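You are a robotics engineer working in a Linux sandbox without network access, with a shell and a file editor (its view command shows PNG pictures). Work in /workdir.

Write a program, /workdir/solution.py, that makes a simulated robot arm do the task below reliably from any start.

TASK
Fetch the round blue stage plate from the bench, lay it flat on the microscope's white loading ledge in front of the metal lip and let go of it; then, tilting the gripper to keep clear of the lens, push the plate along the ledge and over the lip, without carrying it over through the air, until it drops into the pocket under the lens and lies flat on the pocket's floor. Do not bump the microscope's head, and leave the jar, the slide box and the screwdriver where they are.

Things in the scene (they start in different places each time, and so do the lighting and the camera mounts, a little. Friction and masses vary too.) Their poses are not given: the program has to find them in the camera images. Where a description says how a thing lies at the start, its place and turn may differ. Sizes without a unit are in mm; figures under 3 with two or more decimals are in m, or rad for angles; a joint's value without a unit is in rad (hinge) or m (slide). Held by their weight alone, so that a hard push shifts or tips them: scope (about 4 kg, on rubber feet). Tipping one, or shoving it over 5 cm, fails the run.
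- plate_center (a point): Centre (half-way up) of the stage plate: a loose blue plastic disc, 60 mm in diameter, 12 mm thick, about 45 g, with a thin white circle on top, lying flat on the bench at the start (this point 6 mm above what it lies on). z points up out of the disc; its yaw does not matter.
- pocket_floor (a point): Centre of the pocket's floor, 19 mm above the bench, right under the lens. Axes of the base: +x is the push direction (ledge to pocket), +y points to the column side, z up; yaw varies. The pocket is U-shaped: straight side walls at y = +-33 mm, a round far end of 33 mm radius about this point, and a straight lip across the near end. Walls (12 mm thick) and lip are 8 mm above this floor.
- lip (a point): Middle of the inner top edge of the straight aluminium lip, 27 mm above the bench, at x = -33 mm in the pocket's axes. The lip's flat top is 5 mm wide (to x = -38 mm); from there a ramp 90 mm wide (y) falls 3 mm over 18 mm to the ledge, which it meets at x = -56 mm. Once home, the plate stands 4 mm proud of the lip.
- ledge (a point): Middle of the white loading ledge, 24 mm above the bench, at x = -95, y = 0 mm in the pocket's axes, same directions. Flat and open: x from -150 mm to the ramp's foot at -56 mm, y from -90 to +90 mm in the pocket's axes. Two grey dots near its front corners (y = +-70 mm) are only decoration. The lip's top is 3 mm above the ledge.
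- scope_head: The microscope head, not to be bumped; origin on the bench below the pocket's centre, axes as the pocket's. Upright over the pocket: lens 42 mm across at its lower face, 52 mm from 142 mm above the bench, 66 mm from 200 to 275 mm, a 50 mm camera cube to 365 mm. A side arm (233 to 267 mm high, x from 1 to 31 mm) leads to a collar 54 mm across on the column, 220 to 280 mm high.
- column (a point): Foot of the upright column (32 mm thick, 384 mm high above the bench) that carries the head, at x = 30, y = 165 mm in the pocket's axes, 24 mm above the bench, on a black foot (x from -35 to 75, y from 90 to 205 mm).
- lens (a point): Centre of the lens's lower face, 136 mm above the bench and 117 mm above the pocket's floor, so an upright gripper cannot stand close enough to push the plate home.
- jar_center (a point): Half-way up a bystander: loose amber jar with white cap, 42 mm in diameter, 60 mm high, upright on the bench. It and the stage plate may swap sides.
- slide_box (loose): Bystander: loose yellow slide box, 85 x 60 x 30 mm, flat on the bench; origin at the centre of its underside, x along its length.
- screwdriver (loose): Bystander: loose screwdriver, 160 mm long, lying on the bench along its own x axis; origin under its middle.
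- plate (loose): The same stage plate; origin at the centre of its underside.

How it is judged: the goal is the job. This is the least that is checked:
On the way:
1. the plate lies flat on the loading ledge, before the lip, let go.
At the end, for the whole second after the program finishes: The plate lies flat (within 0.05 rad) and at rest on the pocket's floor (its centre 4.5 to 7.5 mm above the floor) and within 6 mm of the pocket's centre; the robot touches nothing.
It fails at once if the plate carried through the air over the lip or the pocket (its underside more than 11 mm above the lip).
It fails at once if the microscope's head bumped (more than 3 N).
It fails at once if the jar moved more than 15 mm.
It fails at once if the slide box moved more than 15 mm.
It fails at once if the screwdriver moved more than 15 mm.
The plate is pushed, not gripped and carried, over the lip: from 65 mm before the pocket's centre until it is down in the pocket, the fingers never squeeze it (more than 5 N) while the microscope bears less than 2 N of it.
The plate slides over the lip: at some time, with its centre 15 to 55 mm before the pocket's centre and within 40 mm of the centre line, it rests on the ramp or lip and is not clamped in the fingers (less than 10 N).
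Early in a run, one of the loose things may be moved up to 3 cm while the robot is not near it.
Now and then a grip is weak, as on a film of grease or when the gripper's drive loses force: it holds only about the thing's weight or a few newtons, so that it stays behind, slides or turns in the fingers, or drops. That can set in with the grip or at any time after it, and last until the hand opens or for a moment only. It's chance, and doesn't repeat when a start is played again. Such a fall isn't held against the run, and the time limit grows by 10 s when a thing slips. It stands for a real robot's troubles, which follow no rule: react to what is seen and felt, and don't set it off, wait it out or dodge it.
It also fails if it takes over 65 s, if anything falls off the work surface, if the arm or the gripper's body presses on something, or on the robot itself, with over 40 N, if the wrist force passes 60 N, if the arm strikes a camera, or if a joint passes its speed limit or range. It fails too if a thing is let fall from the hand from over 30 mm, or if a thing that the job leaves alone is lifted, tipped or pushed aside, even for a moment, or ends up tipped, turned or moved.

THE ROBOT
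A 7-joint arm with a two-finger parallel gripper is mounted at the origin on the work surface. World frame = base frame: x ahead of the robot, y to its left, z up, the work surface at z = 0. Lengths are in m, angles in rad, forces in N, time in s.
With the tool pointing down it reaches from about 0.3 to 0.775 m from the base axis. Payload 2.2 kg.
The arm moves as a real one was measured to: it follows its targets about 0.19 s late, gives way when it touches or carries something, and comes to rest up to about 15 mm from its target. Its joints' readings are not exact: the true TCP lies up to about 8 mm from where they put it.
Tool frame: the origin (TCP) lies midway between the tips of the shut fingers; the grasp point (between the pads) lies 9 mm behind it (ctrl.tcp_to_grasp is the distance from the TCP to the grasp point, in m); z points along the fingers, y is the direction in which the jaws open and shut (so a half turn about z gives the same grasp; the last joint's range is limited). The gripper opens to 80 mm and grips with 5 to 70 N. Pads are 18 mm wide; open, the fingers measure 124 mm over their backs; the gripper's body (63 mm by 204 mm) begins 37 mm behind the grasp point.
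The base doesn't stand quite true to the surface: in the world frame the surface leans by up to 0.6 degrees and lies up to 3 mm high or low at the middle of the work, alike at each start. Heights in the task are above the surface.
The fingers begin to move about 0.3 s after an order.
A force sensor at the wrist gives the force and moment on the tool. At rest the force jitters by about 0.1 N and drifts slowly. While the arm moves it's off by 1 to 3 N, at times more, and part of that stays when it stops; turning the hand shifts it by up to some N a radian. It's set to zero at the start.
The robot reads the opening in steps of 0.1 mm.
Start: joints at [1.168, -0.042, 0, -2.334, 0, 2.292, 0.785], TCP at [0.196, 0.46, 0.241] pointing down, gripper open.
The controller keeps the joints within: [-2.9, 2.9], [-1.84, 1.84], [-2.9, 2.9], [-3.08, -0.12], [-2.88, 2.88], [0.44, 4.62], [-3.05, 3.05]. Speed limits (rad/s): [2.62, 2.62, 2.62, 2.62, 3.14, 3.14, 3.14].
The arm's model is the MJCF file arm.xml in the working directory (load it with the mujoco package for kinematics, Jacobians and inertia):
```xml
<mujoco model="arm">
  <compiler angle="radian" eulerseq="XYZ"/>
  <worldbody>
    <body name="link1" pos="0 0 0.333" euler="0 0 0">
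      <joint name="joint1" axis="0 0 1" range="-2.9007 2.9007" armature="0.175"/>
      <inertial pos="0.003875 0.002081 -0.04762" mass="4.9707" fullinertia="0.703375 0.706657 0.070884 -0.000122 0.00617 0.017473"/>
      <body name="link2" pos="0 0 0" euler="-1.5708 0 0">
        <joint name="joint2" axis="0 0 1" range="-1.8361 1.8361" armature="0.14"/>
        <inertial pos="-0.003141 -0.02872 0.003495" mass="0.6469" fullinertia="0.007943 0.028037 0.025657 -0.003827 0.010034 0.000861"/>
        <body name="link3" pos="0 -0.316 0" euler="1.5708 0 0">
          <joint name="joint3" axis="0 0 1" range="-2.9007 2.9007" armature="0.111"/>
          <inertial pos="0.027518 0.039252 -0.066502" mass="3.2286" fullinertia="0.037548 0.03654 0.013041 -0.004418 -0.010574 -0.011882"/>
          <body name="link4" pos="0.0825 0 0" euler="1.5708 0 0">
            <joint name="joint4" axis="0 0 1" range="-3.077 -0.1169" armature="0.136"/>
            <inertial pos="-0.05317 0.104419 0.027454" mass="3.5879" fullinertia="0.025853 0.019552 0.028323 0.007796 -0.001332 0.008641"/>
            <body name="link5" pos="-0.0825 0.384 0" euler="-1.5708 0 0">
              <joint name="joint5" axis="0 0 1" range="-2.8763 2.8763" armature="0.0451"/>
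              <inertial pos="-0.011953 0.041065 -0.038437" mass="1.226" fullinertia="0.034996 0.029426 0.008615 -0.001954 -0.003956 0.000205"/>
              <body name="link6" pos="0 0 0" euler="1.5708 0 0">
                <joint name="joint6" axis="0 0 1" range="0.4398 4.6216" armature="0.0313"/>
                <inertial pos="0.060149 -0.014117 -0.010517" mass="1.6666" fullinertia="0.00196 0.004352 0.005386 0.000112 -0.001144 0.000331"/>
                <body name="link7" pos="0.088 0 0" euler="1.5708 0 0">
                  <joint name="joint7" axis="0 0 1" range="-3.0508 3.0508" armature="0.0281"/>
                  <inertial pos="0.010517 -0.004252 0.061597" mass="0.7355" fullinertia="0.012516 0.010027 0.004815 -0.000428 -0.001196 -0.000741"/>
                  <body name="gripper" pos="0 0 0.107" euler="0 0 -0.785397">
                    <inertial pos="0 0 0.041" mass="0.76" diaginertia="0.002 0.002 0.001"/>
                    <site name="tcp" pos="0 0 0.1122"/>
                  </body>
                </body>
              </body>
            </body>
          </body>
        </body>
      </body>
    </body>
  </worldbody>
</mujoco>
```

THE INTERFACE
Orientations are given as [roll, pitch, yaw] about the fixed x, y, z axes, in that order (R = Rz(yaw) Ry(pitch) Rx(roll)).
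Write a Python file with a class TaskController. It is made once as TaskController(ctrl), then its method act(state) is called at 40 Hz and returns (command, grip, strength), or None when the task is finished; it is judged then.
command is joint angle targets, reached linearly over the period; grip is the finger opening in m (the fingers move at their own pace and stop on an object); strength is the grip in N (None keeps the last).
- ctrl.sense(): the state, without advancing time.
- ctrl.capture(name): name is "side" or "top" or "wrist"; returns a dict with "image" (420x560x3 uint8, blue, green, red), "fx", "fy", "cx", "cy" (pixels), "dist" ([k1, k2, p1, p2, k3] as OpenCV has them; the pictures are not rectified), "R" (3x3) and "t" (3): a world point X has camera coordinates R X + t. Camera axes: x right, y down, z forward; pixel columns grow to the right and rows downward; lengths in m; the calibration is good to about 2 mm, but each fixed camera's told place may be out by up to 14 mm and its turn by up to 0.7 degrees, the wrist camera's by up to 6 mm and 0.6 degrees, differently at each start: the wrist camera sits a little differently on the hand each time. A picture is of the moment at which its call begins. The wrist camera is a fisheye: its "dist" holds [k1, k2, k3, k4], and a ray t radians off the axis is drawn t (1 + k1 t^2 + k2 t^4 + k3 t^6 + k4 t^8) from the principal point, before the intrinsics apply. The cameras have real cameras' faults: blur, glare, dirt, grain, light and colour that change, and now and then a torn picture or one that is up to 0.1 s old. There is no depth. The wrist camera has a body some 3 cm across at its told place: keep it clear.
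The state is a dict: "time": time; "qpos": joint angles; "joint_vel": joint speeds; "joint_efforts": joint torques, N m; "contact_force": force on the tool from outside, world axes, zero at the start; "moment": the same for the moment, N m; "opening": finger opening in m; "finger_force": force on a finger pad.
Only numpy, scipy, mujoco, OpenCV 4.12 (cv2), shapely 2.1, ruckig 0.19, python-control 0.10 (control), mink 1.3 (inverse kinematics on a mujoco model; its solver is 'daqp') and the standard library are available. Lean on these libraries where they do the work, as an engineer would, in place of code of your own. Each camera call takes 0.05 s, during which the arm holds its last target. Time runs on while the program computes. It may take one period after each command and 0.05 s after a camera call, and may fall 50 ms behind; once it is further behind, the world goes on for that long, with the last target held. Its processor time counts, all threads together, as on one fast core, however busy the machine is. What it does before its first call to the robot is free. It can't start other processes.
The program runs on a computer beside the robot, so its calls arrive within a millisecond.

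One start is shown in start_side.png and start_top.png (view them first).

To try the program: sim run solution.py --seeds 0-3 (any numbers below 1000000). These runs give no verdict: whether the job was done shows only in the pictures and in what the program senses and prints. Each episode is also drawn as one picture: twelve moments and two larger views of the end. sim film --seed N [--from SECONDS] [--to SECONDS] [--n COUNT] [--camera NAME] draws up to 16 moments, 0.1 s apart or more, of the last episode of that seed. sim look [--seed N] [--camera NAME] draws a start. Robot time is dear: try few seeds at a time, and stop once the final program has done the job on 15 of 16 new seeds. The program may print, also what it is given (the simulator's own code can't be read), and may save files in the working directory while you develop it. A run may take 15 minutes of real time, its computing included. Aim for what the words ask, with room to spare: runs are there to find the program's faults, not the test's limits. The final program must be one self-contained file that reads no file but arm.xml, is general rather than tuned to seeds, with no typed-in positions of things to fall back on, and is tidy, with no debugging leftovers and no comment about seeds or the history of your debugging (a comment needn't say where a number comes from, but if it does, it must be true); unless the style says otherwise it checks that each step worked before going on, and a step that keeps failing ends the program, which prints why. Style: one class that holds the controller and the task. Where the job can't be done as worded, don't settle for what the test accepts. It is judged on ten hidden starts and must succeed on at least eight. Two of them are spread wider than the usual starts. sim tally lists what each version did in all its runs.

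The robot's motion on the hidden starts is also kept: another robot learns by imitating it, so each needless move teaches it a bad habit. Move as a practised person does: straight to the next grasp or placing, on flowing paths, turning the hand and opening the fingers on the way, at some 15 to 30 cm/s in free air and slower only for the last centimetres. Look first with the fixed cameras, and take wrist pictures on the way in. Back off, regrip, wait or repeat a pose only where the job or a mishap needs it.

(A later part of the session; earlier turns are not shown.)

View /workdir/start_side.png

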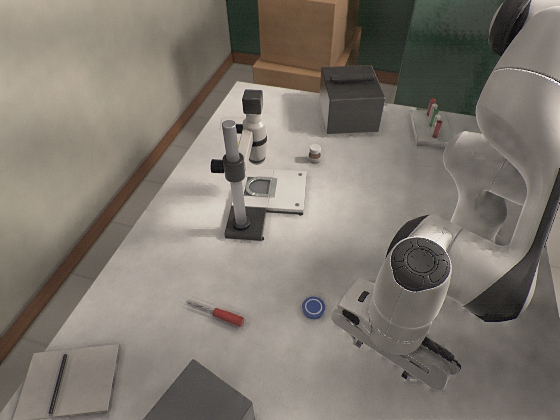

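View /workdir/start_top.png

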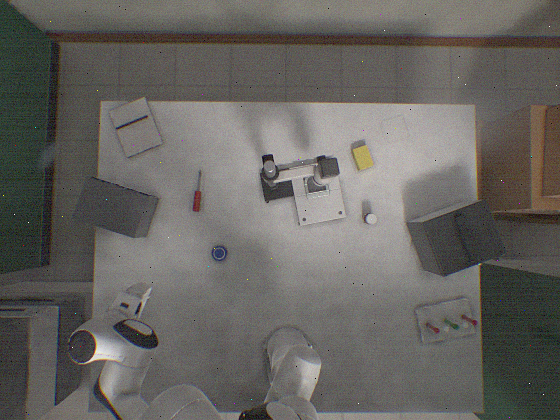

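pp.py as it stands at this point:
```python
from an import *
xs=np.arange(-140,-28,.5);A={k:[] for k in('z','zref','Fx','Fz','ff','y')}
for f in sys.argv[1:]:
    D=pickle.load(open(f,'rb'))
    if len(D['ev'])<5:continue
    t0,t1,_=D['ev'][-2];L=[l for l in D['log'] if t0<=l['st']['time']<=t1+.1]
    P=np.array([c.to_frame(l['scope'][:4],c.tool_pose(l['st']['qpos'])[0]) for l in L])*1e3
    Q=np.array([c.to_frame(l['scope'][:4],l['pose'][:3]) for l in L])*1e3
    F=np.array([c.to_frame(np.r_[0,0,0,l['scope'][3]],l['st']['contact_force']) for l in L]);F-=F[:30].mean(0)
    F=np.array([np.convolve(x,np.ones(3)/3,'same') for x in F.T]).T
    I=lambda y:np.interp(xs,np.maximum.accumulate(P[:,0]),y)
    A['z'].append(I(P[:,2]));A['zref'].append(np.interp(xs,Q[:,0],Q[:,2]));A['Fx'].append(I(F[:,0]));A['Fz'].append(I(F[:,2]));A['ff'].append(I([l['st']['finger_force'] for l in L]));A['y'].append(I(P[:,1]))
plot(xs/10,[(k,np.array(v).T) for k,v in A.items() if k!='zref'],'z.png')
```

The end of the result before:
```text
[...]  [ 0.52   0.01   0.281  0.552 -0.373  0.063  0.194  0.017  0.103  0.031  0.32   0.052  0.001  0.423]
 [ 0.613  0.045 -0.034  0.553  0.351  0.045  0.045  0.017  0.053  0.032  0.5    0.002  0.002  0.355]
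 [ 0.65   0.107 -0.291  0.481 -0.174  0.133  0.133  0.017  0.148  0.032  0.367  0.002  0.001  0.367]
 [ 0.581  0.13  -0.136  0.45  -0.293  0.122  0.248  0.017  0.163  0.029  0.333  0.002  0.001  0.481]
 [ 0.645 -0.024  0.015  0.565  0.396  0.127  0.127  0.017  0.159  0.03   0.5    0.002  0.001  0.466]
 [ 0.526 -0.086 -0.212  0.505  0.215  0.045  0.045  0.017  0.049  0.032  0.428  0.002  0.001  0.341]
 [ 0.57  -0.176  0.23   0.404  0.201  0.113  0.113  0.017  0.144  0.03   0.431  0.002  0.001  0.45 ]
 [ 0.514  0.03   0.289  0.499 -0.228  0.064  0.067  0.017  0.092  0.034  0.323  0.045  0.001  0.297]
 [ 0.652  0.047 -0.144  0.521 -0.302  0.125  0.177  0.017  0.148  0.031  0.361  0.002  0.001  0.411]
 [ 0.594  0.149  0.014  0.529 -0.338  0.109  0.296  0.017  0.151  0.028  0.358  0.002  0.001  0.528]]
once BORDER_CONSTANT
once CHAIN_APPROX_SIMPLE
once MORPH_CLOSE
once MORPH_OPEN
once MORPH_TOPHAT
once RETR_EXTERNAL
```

```bash
cd /workdir && python pp.py $(ls -t data/run_*.pkl | head -10); sim run solution.py --seeds 100-103
```

View /workdir/z.png

```text
seed 100: ran (15.09 s, 0.27 s of it while the program computed)
  peaks (forces smoothed over 0.04 s; joint_speed as a share of its limit): {'wrist_N': 5.87, 'joint_speed': 0.4}
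  printed:
     13.8 s  The plate lies in the pocket.
seed 101: ran (14.09 s, 0.22 s of it while the program computed)
  peaks (forces smoothed over 0.04 s; joint_speed as a share of its limit): {'wrist_N': 5.12, 'joint_speed': 0.62}
  printed:
     12.8 s  The plate lies in the pocket.
seed 102: ran (13.31 s, 0.21 s of it while the program computed)
  peaks (forces smoothed over 0.04 s; joint_speed as a share of its limit): {'wrist_N': 5.74, 'joint_speed': 0.58}
  printed:
     12.0 s  The plate lies in the pocket.
seed 103: ran (15.57 s, 0.22 s of it while the program computed)
  peaks (forces smoothed over 0.04 s; joint_speed as a share of its limit): {'wrist_N': 5.13, 'joint_speed': 0.35}
  printed:
     14.3 s  The plate lies in the pocket.
seed 100 drawn, picture: /workdir/pics/film_59_100.png
seed 101 drawn, picture: /workdir/pics/film_59_101.png
seed 102 drawn, picture: /workdir/pics/film_59_102.png
seed 103 drawn, picture: /workdir/pics/film_59_103.png
4 run
```

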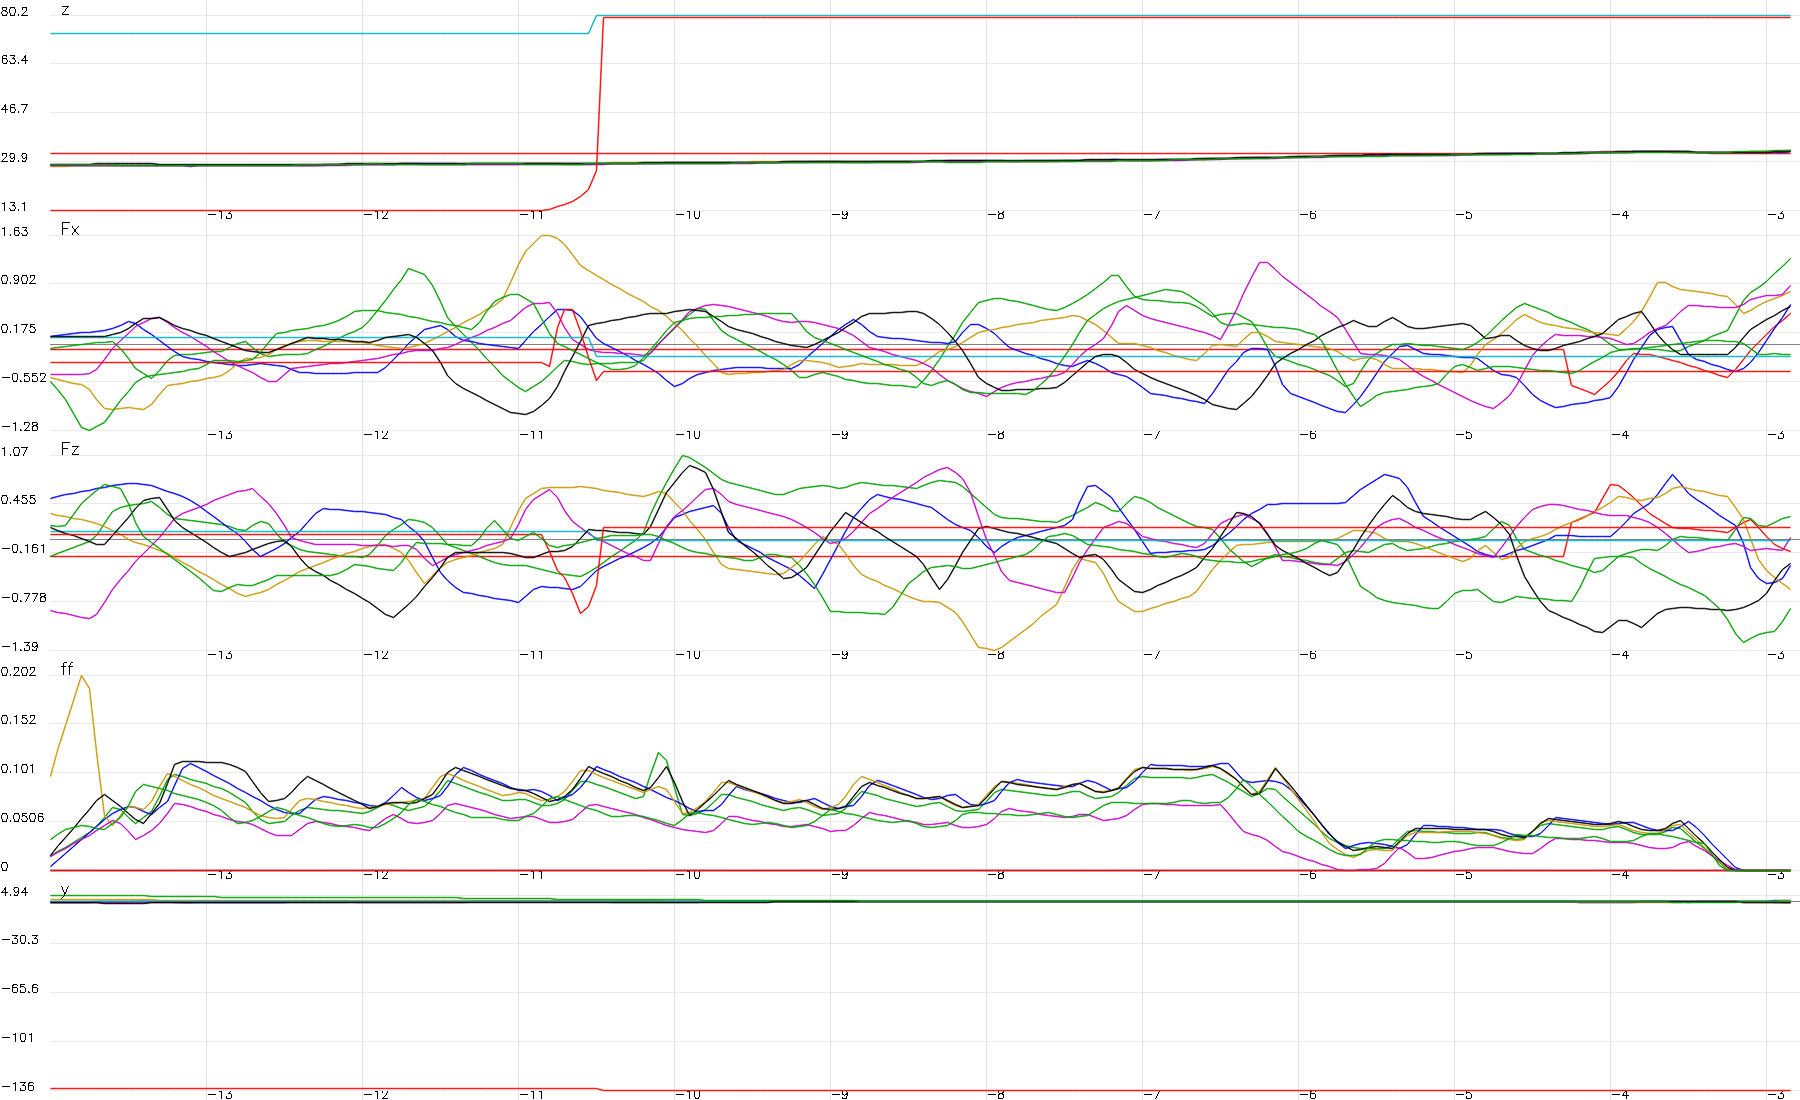

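View /workdir/pics/film_59_100.png

View /workdir/pics/film_59_103.png

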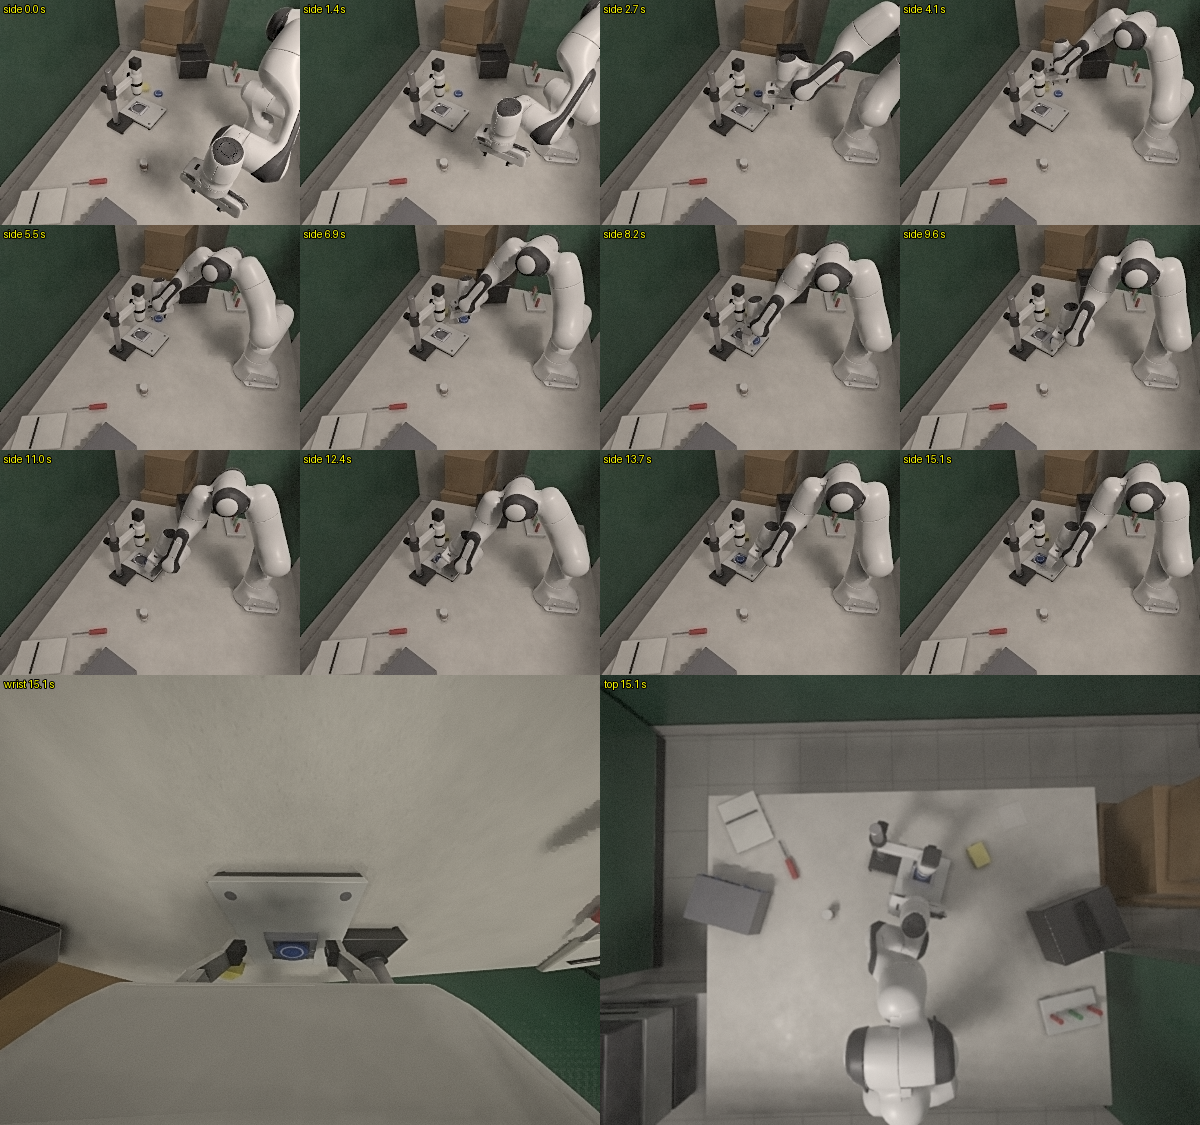

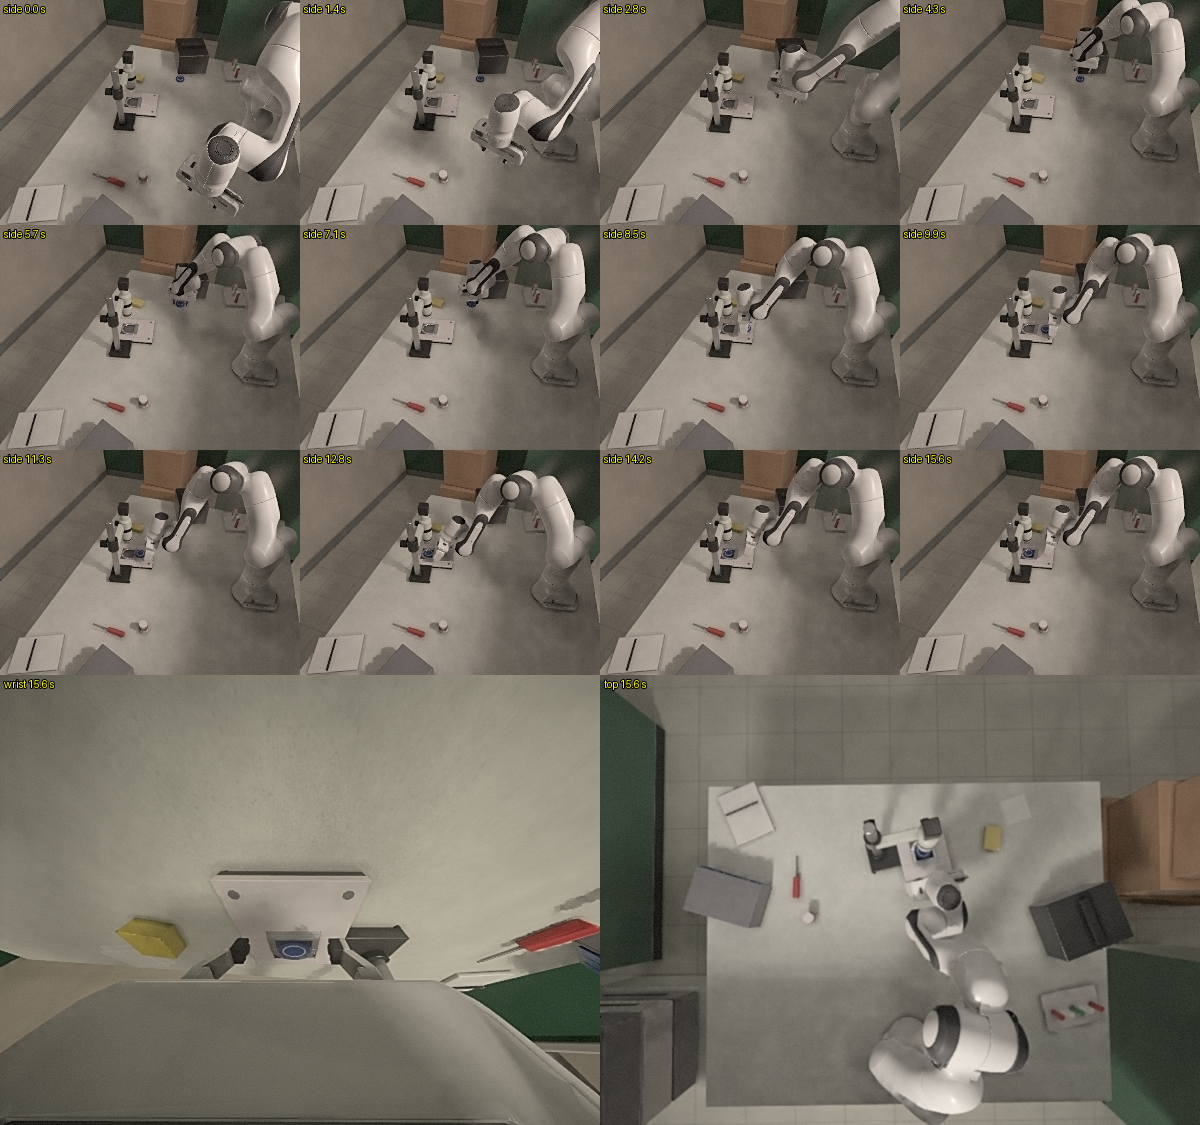

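```bash
cd /workdir && sim run solution.py --seeds 104-109
```

```text
seed 104: ran (15.47 s, 0.22 s of it while the program computed)
  peaks (forces smoothed over 0.04 s; joint_speed as a share of its limit): {'wrist_N': 6.01, 'joint_speed': 0.32}
  printed:
     14.2 s  The plate lies in the pocket.
seed 105: ran (13.61 s, 0.21 s of it while the program computed)
  peaks (forces smoothed over 0.04 s; joint_speed as a share of its limit): {'wrist_N': 5.59, 'joint_speed': 0.55}
  printed:
     12.3 s  The plate lies in the pocket.
seed 106: ran (15.41 s, 0.21 s of it while the program computed)
  peaks (forces smoothed over 0.04 s; joint_speed as a share of its limit): {'wrist_N': 4.76, 'joint_speed': 0.41}
  printed:
     14.1 s  The plate lies in the pocket.
seed 107: ran (13.99 s, 0.22 s of it while the program computed)
  peaks (forces smoothed over 0.04 s; joint_speed as a share of its limit): {'wrist_N': 4.77, 'joint_speed': 0.55}
  printed:
     12.7 s  The plate lies in the pocket.
seed 108: ran (14.02 s, 0.2 s of it while the program computed)
  peaks (forces smoothed over 0.04 s; joint_speed as a share of its limit): {'wrist_N': 4.65, 'joint_speed': 0.6}
  printed:
     12.7 s  The plate lies in the pocket.
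seed 109: ran (15.0 s, 0.2 s of it while the program computed)
  peaks (forces smoothed over 0.04 s; joint_speed as a share of its limit): {'wrist_N': 5.2, 'joint_speed': 0.45}
  printed:
     13.7 s  The plate lies in the pocket.
seed 104 drawn, picture: /workdir/pics/film_65_104.png
seed 105 drawn, picture: /workdir/pics/film_65_105.png
seed 106 drawn, picture: /workdir/pics/film_65_106.png
seed 107 drawn, picture: /workdir/pics/film_65_107.png
seed 108 drawn, picture: /workdir/pics/film_65_108.png
seed 109 drawn, picture: /workdir/pics/film_65_109.png
6 run
```

```bash
cd /workdir && sim run solution.py --seeds 110-115; python - <<'E'
import cv2,glob,numpy as np
T=[];B=[]
for s in range(100,116):
    im=cv2.imread(sorted(glob.glob(f'pics/film_*_{s}.png'))[-1])
    c=cv2.resize(im[900:990,225:365],None,fx=3,fy=3,interpolation=cv2.INTER_CUBIC);cv2.putText(c,str(s),(5,20),0,.7,(0,255,255),2);T.append(c)
    b=np.hstack([im[0:225,0:300],im[450:675,900:1200]]).copy();cv2.putText(b,str(s),(250,20),0,.7,(0,255,255),2);B.append(b)
cv2.imwrite('ends.png',np.vstack([np.hstack(T[i:i+4]) for i in range(0,16,4)]))
B+=[0*B[0]]*2
cv2.imwrite('ba.png',np.vstack([np.hstack(B[i:i+3]) for i in range(0,18,3)]))
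E
```

View /workdir/ends.png

View /workdir/ba.png

```text
seed 110: ran (14.53 s, 0.21 s of it while the program computed)
  peaks (forces smoothed over 0.04 s; joint_speed as a share of its limit): {'wrist_N': 5.31, 'joint_speed': 0.45}
  printed:
     13.2 s  The plate lies in the pocket.
seed 111: ran (14.73 s, 0.21 s of it while the program computed)
  peaks (forces smoothed over 0.04 s; joint_speed as a share of its limit): {'wrist_N': 4.41, 'joint_speed': 0.38}
  printed:
     13.4 s  The plate lies in the pocket.
seed 112: ran (15.75 s, 0.2 s of it while the program computed)
  peaks (forces smoothed over 0.04 s; joint_speed as a share of its limit): {'wrist_N': 4.21, 'joint_speed': 0.44}
  printed:
     14.4 s  The plate lies in the pocket.
seed 113: ran (14.1 s, 0.2 s of it while the program computed)
  peaks (forces smoothed over 0.04 s; joint_speed as a share of its limit): {'wrist_N': 4.97, 'joint_speed': 0.59}
  printed:
     12.8 s  The plate lies in the pocket.
seed 114: ran (14.52 s, 0.19 s of it while the program computed)
  peaks (forces smoothed over 0.04 s; joint_speed as a share of its limit): {'wrist_N': 4.98, 'joint_speed': 0.41}
  printed:
     13.2 s  The plate lies in the pocket.
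seed 115: ran (13.94 s, 0.19 s of it while the program computed)
  peaks (forces smoothed over 0.04 s; joint_speed as a share of its limit): {'wrist_N': 5.55, 'joint_speed': 0.59}
  printed:
     12.6 s  The plate lies in the pocket.
seed 110 drawn, picture: /workdir/pics/film_71_110.png
seed 111 drawn, picture: /workdir/pics/film_71_111.png
seed 112 drawn, picture: /workdir/pics/film_71_112.png
seed 113 drawn, picture: /workdir/pics/film_71_113.png
seed 114 drawn, picture: /workdir/pics/film_71_114.png
seed 115 drawn, picture: /workdir/pics/film_71_115.png
6 run
```

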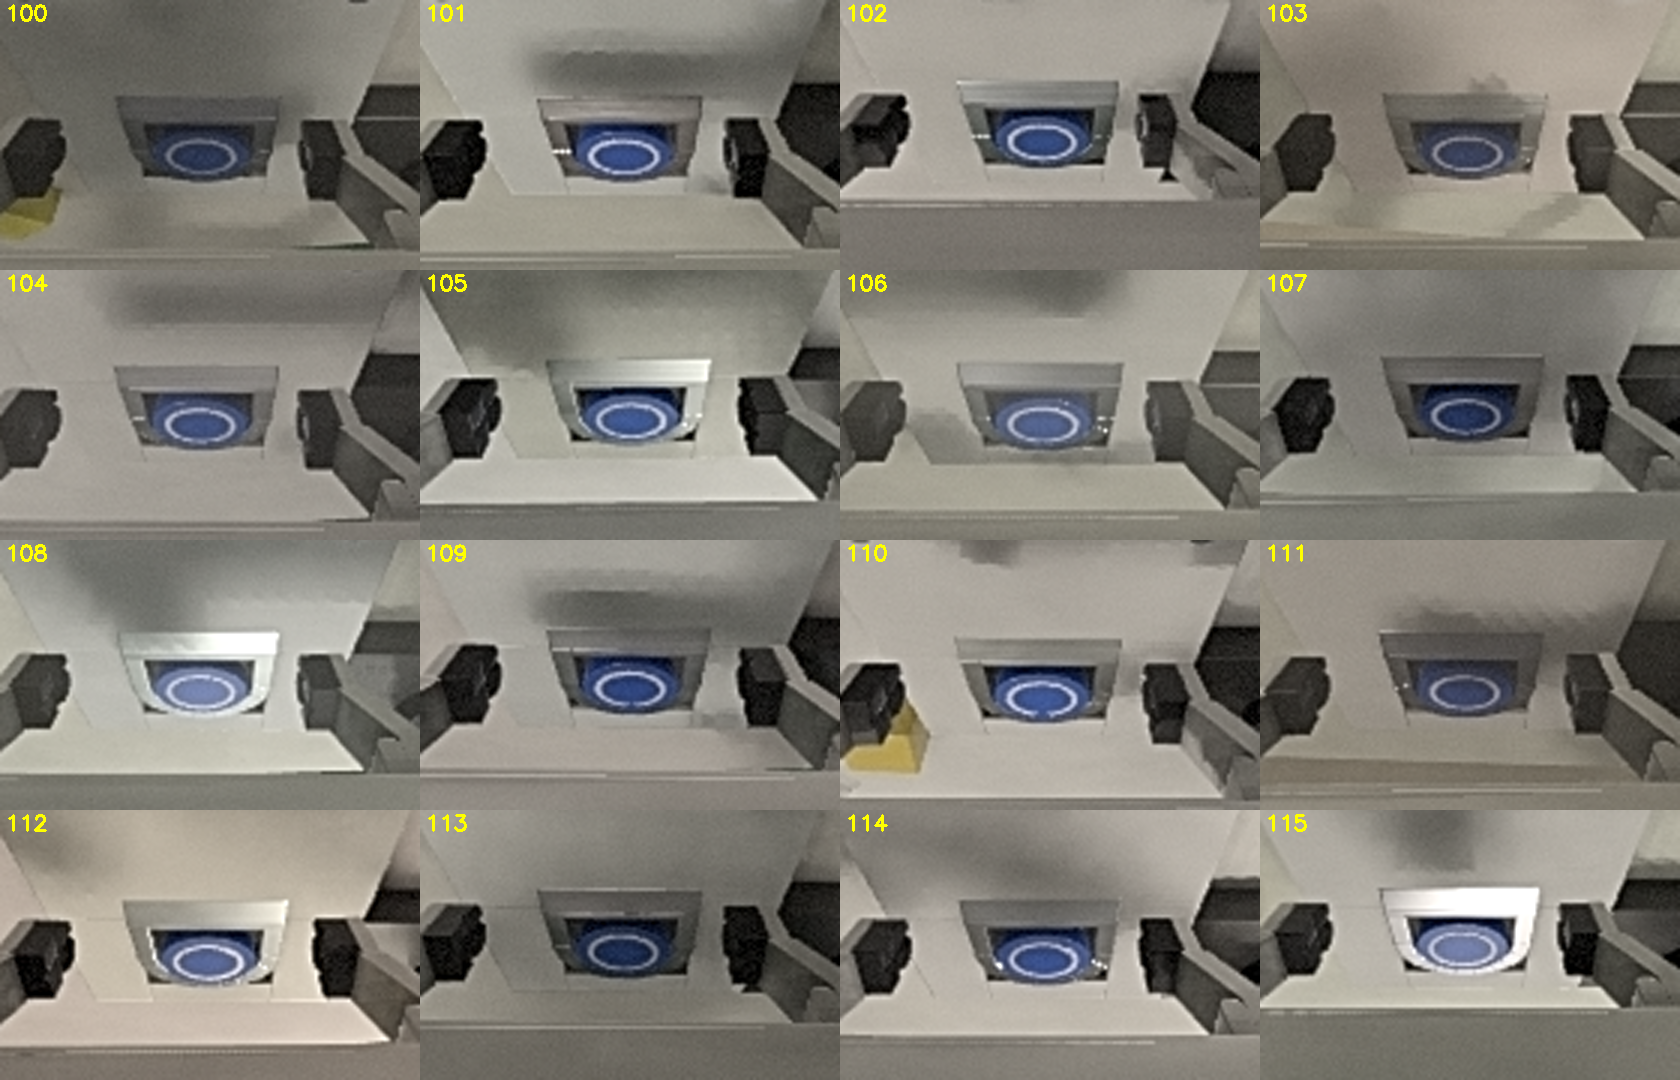

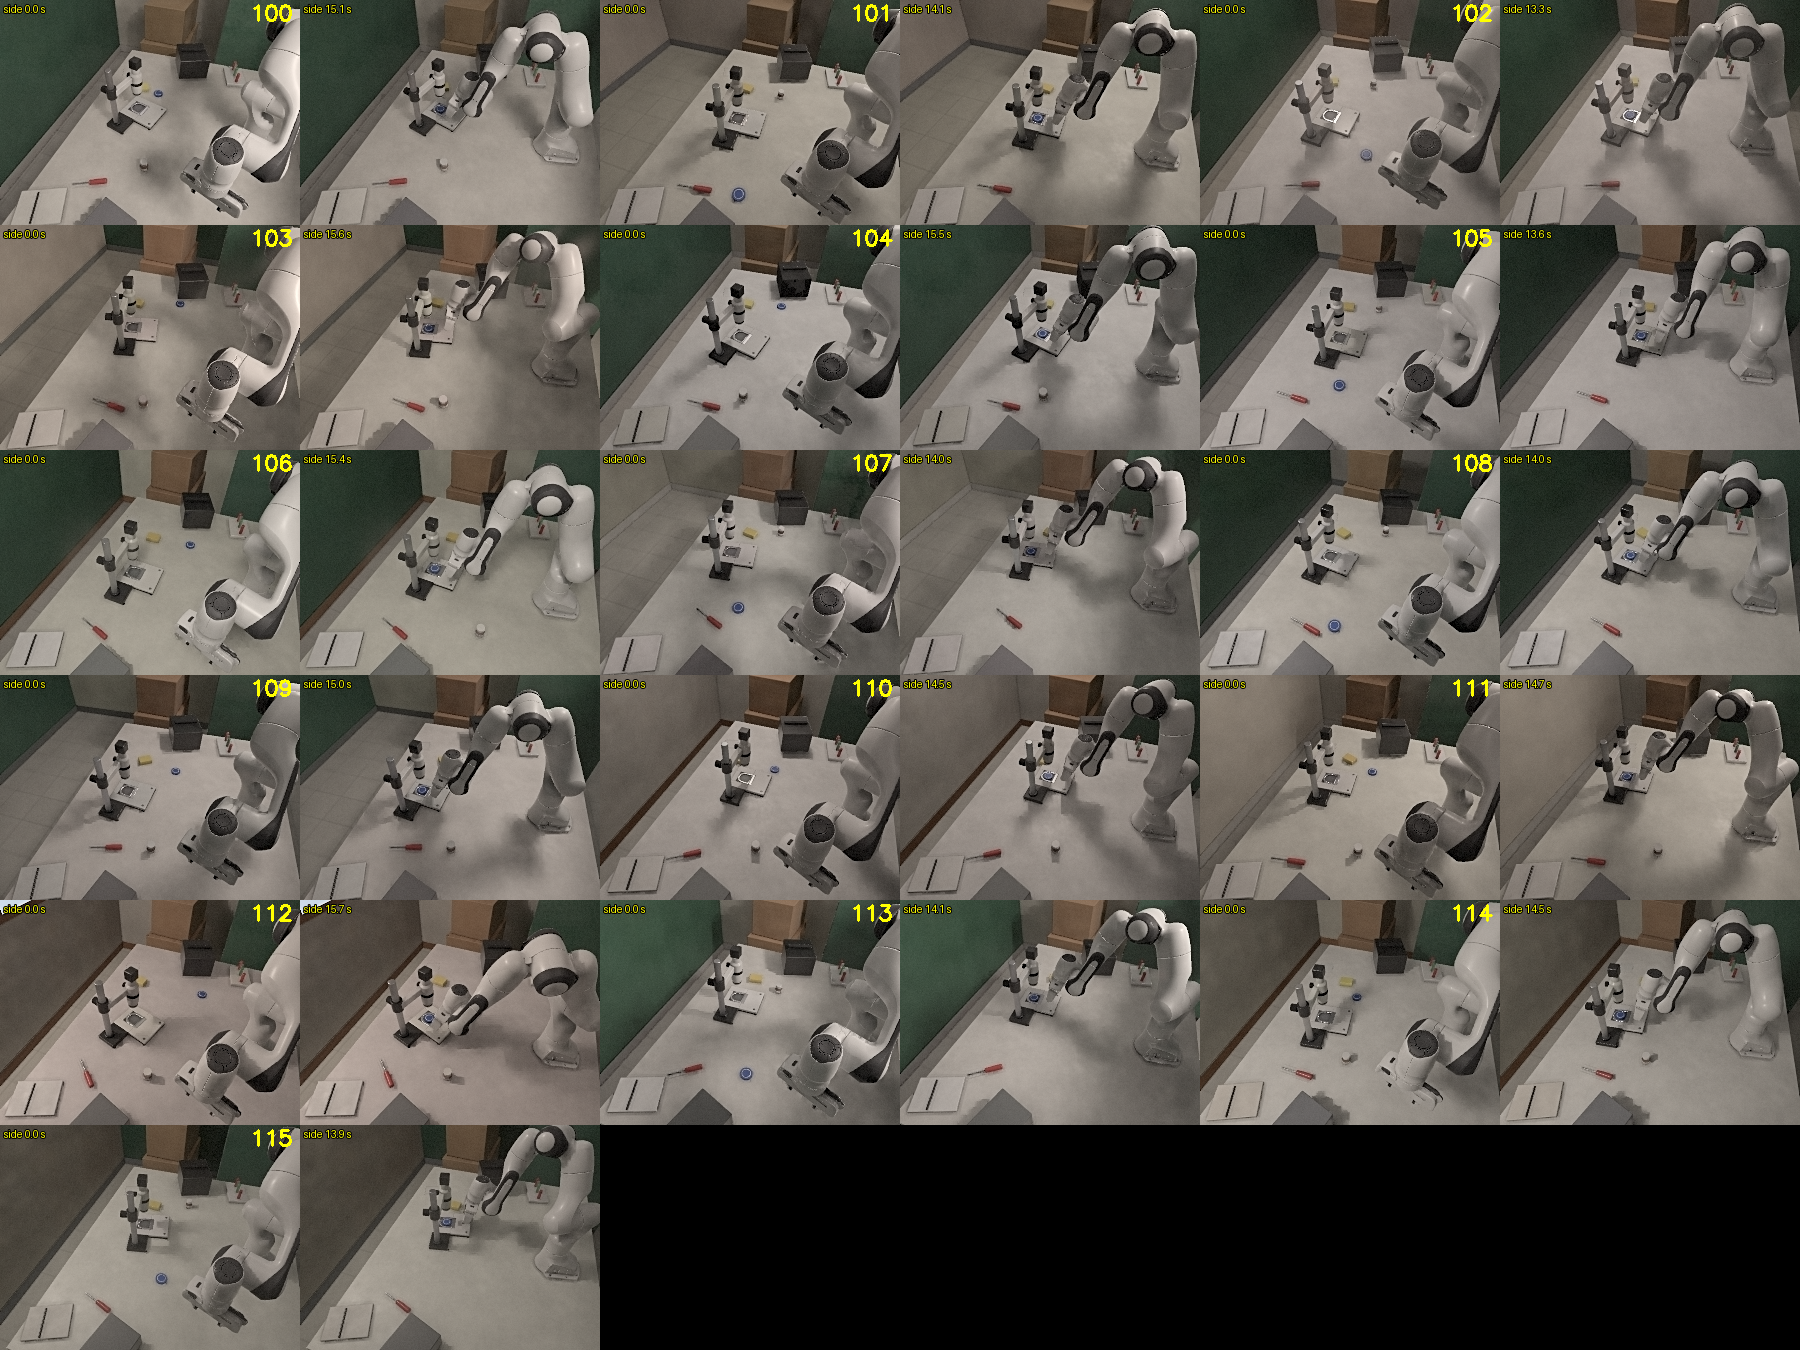

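```bash
cd /workdir && sim tally | tail -45; sim film --seed 113 --from 6.2 --to 12.2 --n 16 --camera wrist; grep -n -i -E "seed|debug|pickle|open\(" solution.py; wc -l solution.py
```

```text
versions 1-4: 27 runs
version 5, dbg.py: 4 runs, on seeds 3-6; peak wrist force 7 N, highest fall 1 mm, largest shift of a thing to be left alone 0 mm
version 6, dbg.py: 8 runs, on seeds 7-14; peak wrist force 6 N, highest fall 1 mm, largest shift of a thing to be left alone 0 mm
version 7, dbg.py: 4 runs, on seeds 12-15; peak wrist force 6 N, highest fall 1 mm, largest shift of a thing to be left alone 0 mm
version 8, dbg.py: 1 runs, on seeds 16; peak wrist force 5 N, highest fall 6 mm, largest shift of a thing to be left alone 0 mm
version 9, dbg.py: 1 runs, on seeds 17; peak wrist force 4 N, highest fall 45 mm, largest shift of a thing to be left alone 0 mm
version 10, dbg.py: 2 runs, on seeds 18-19; peak wrist force 6 N, highest fall 18 mm, largest shift of a thing to be left alone 0 mm
version 11, dbg.py: 1 runs, on seeds 20; peak wrist force 6 N, highest fall 18 mm, largest shift of a thing to be left alone 0 mm
version 12, dbg.py: 1 runs, on seeds 18; peak wrist force 6 N, highest fall 23 mm, largest shift of a thing to be left alone 0 mm
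version 13, dbg.py: 4 runs, on seeds 21-24; peak wrist force 45 N, highest fall 36 mm, largest shift of a thing to be left alone 0 mm
version 14, dbg.py: 1 runs, on seeds 24; peak wrist force 5 N, highest fall 22 mm, largest shift of a thing to be left alone 0 mm
version 15, dbg.py: 1 runs, on seeds 18; peak wrist force 6 N, highest fall 18 mm, largest shift of a thing to be left alone 0 mm
version 16, solution.py as it stands: 16 runs, on seeds 100-115; peak wrist force 6 N, highest fall 1 mm, largest shift of a thing to be left alone 0 mm
picture: /workdir/pics/part_1_113.png
932 solution.py
```

View /workdir/pics/part_1_113.png

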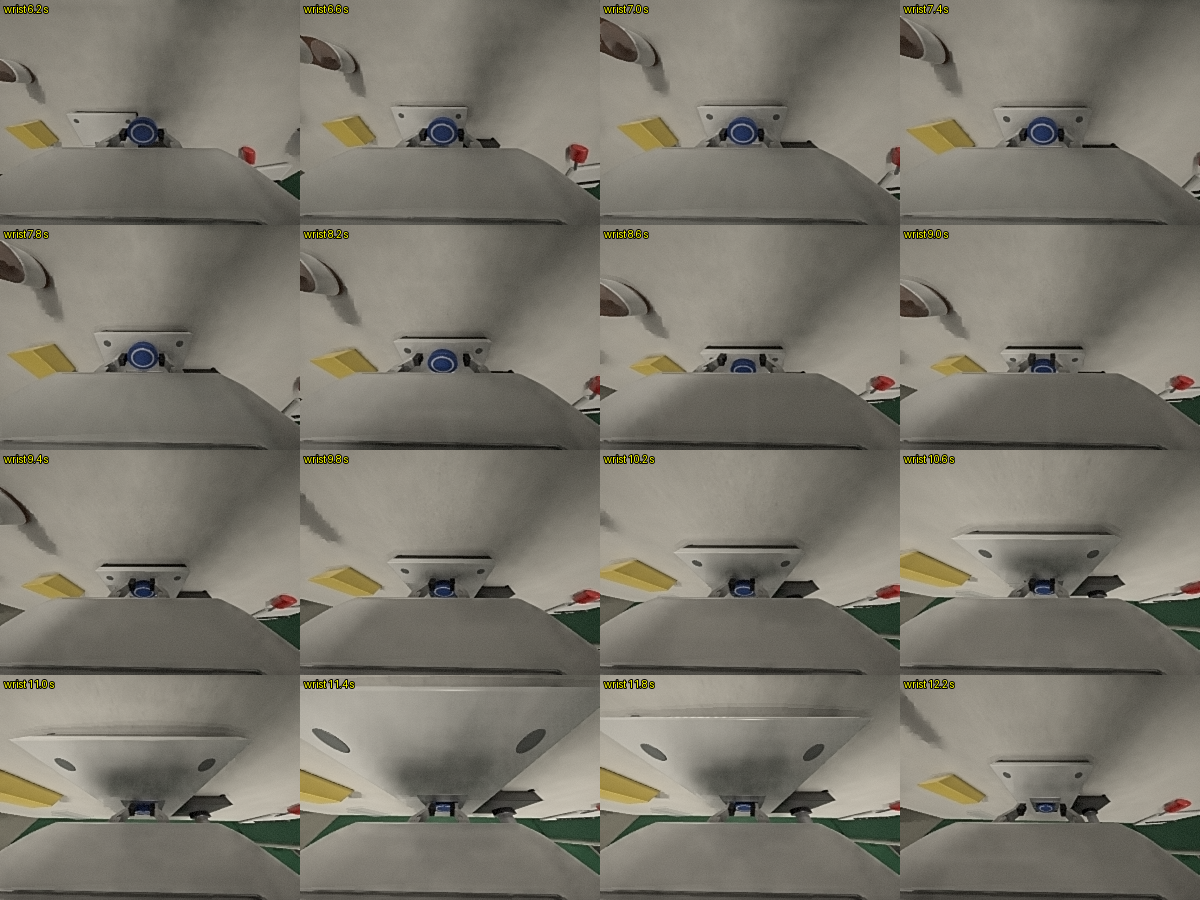

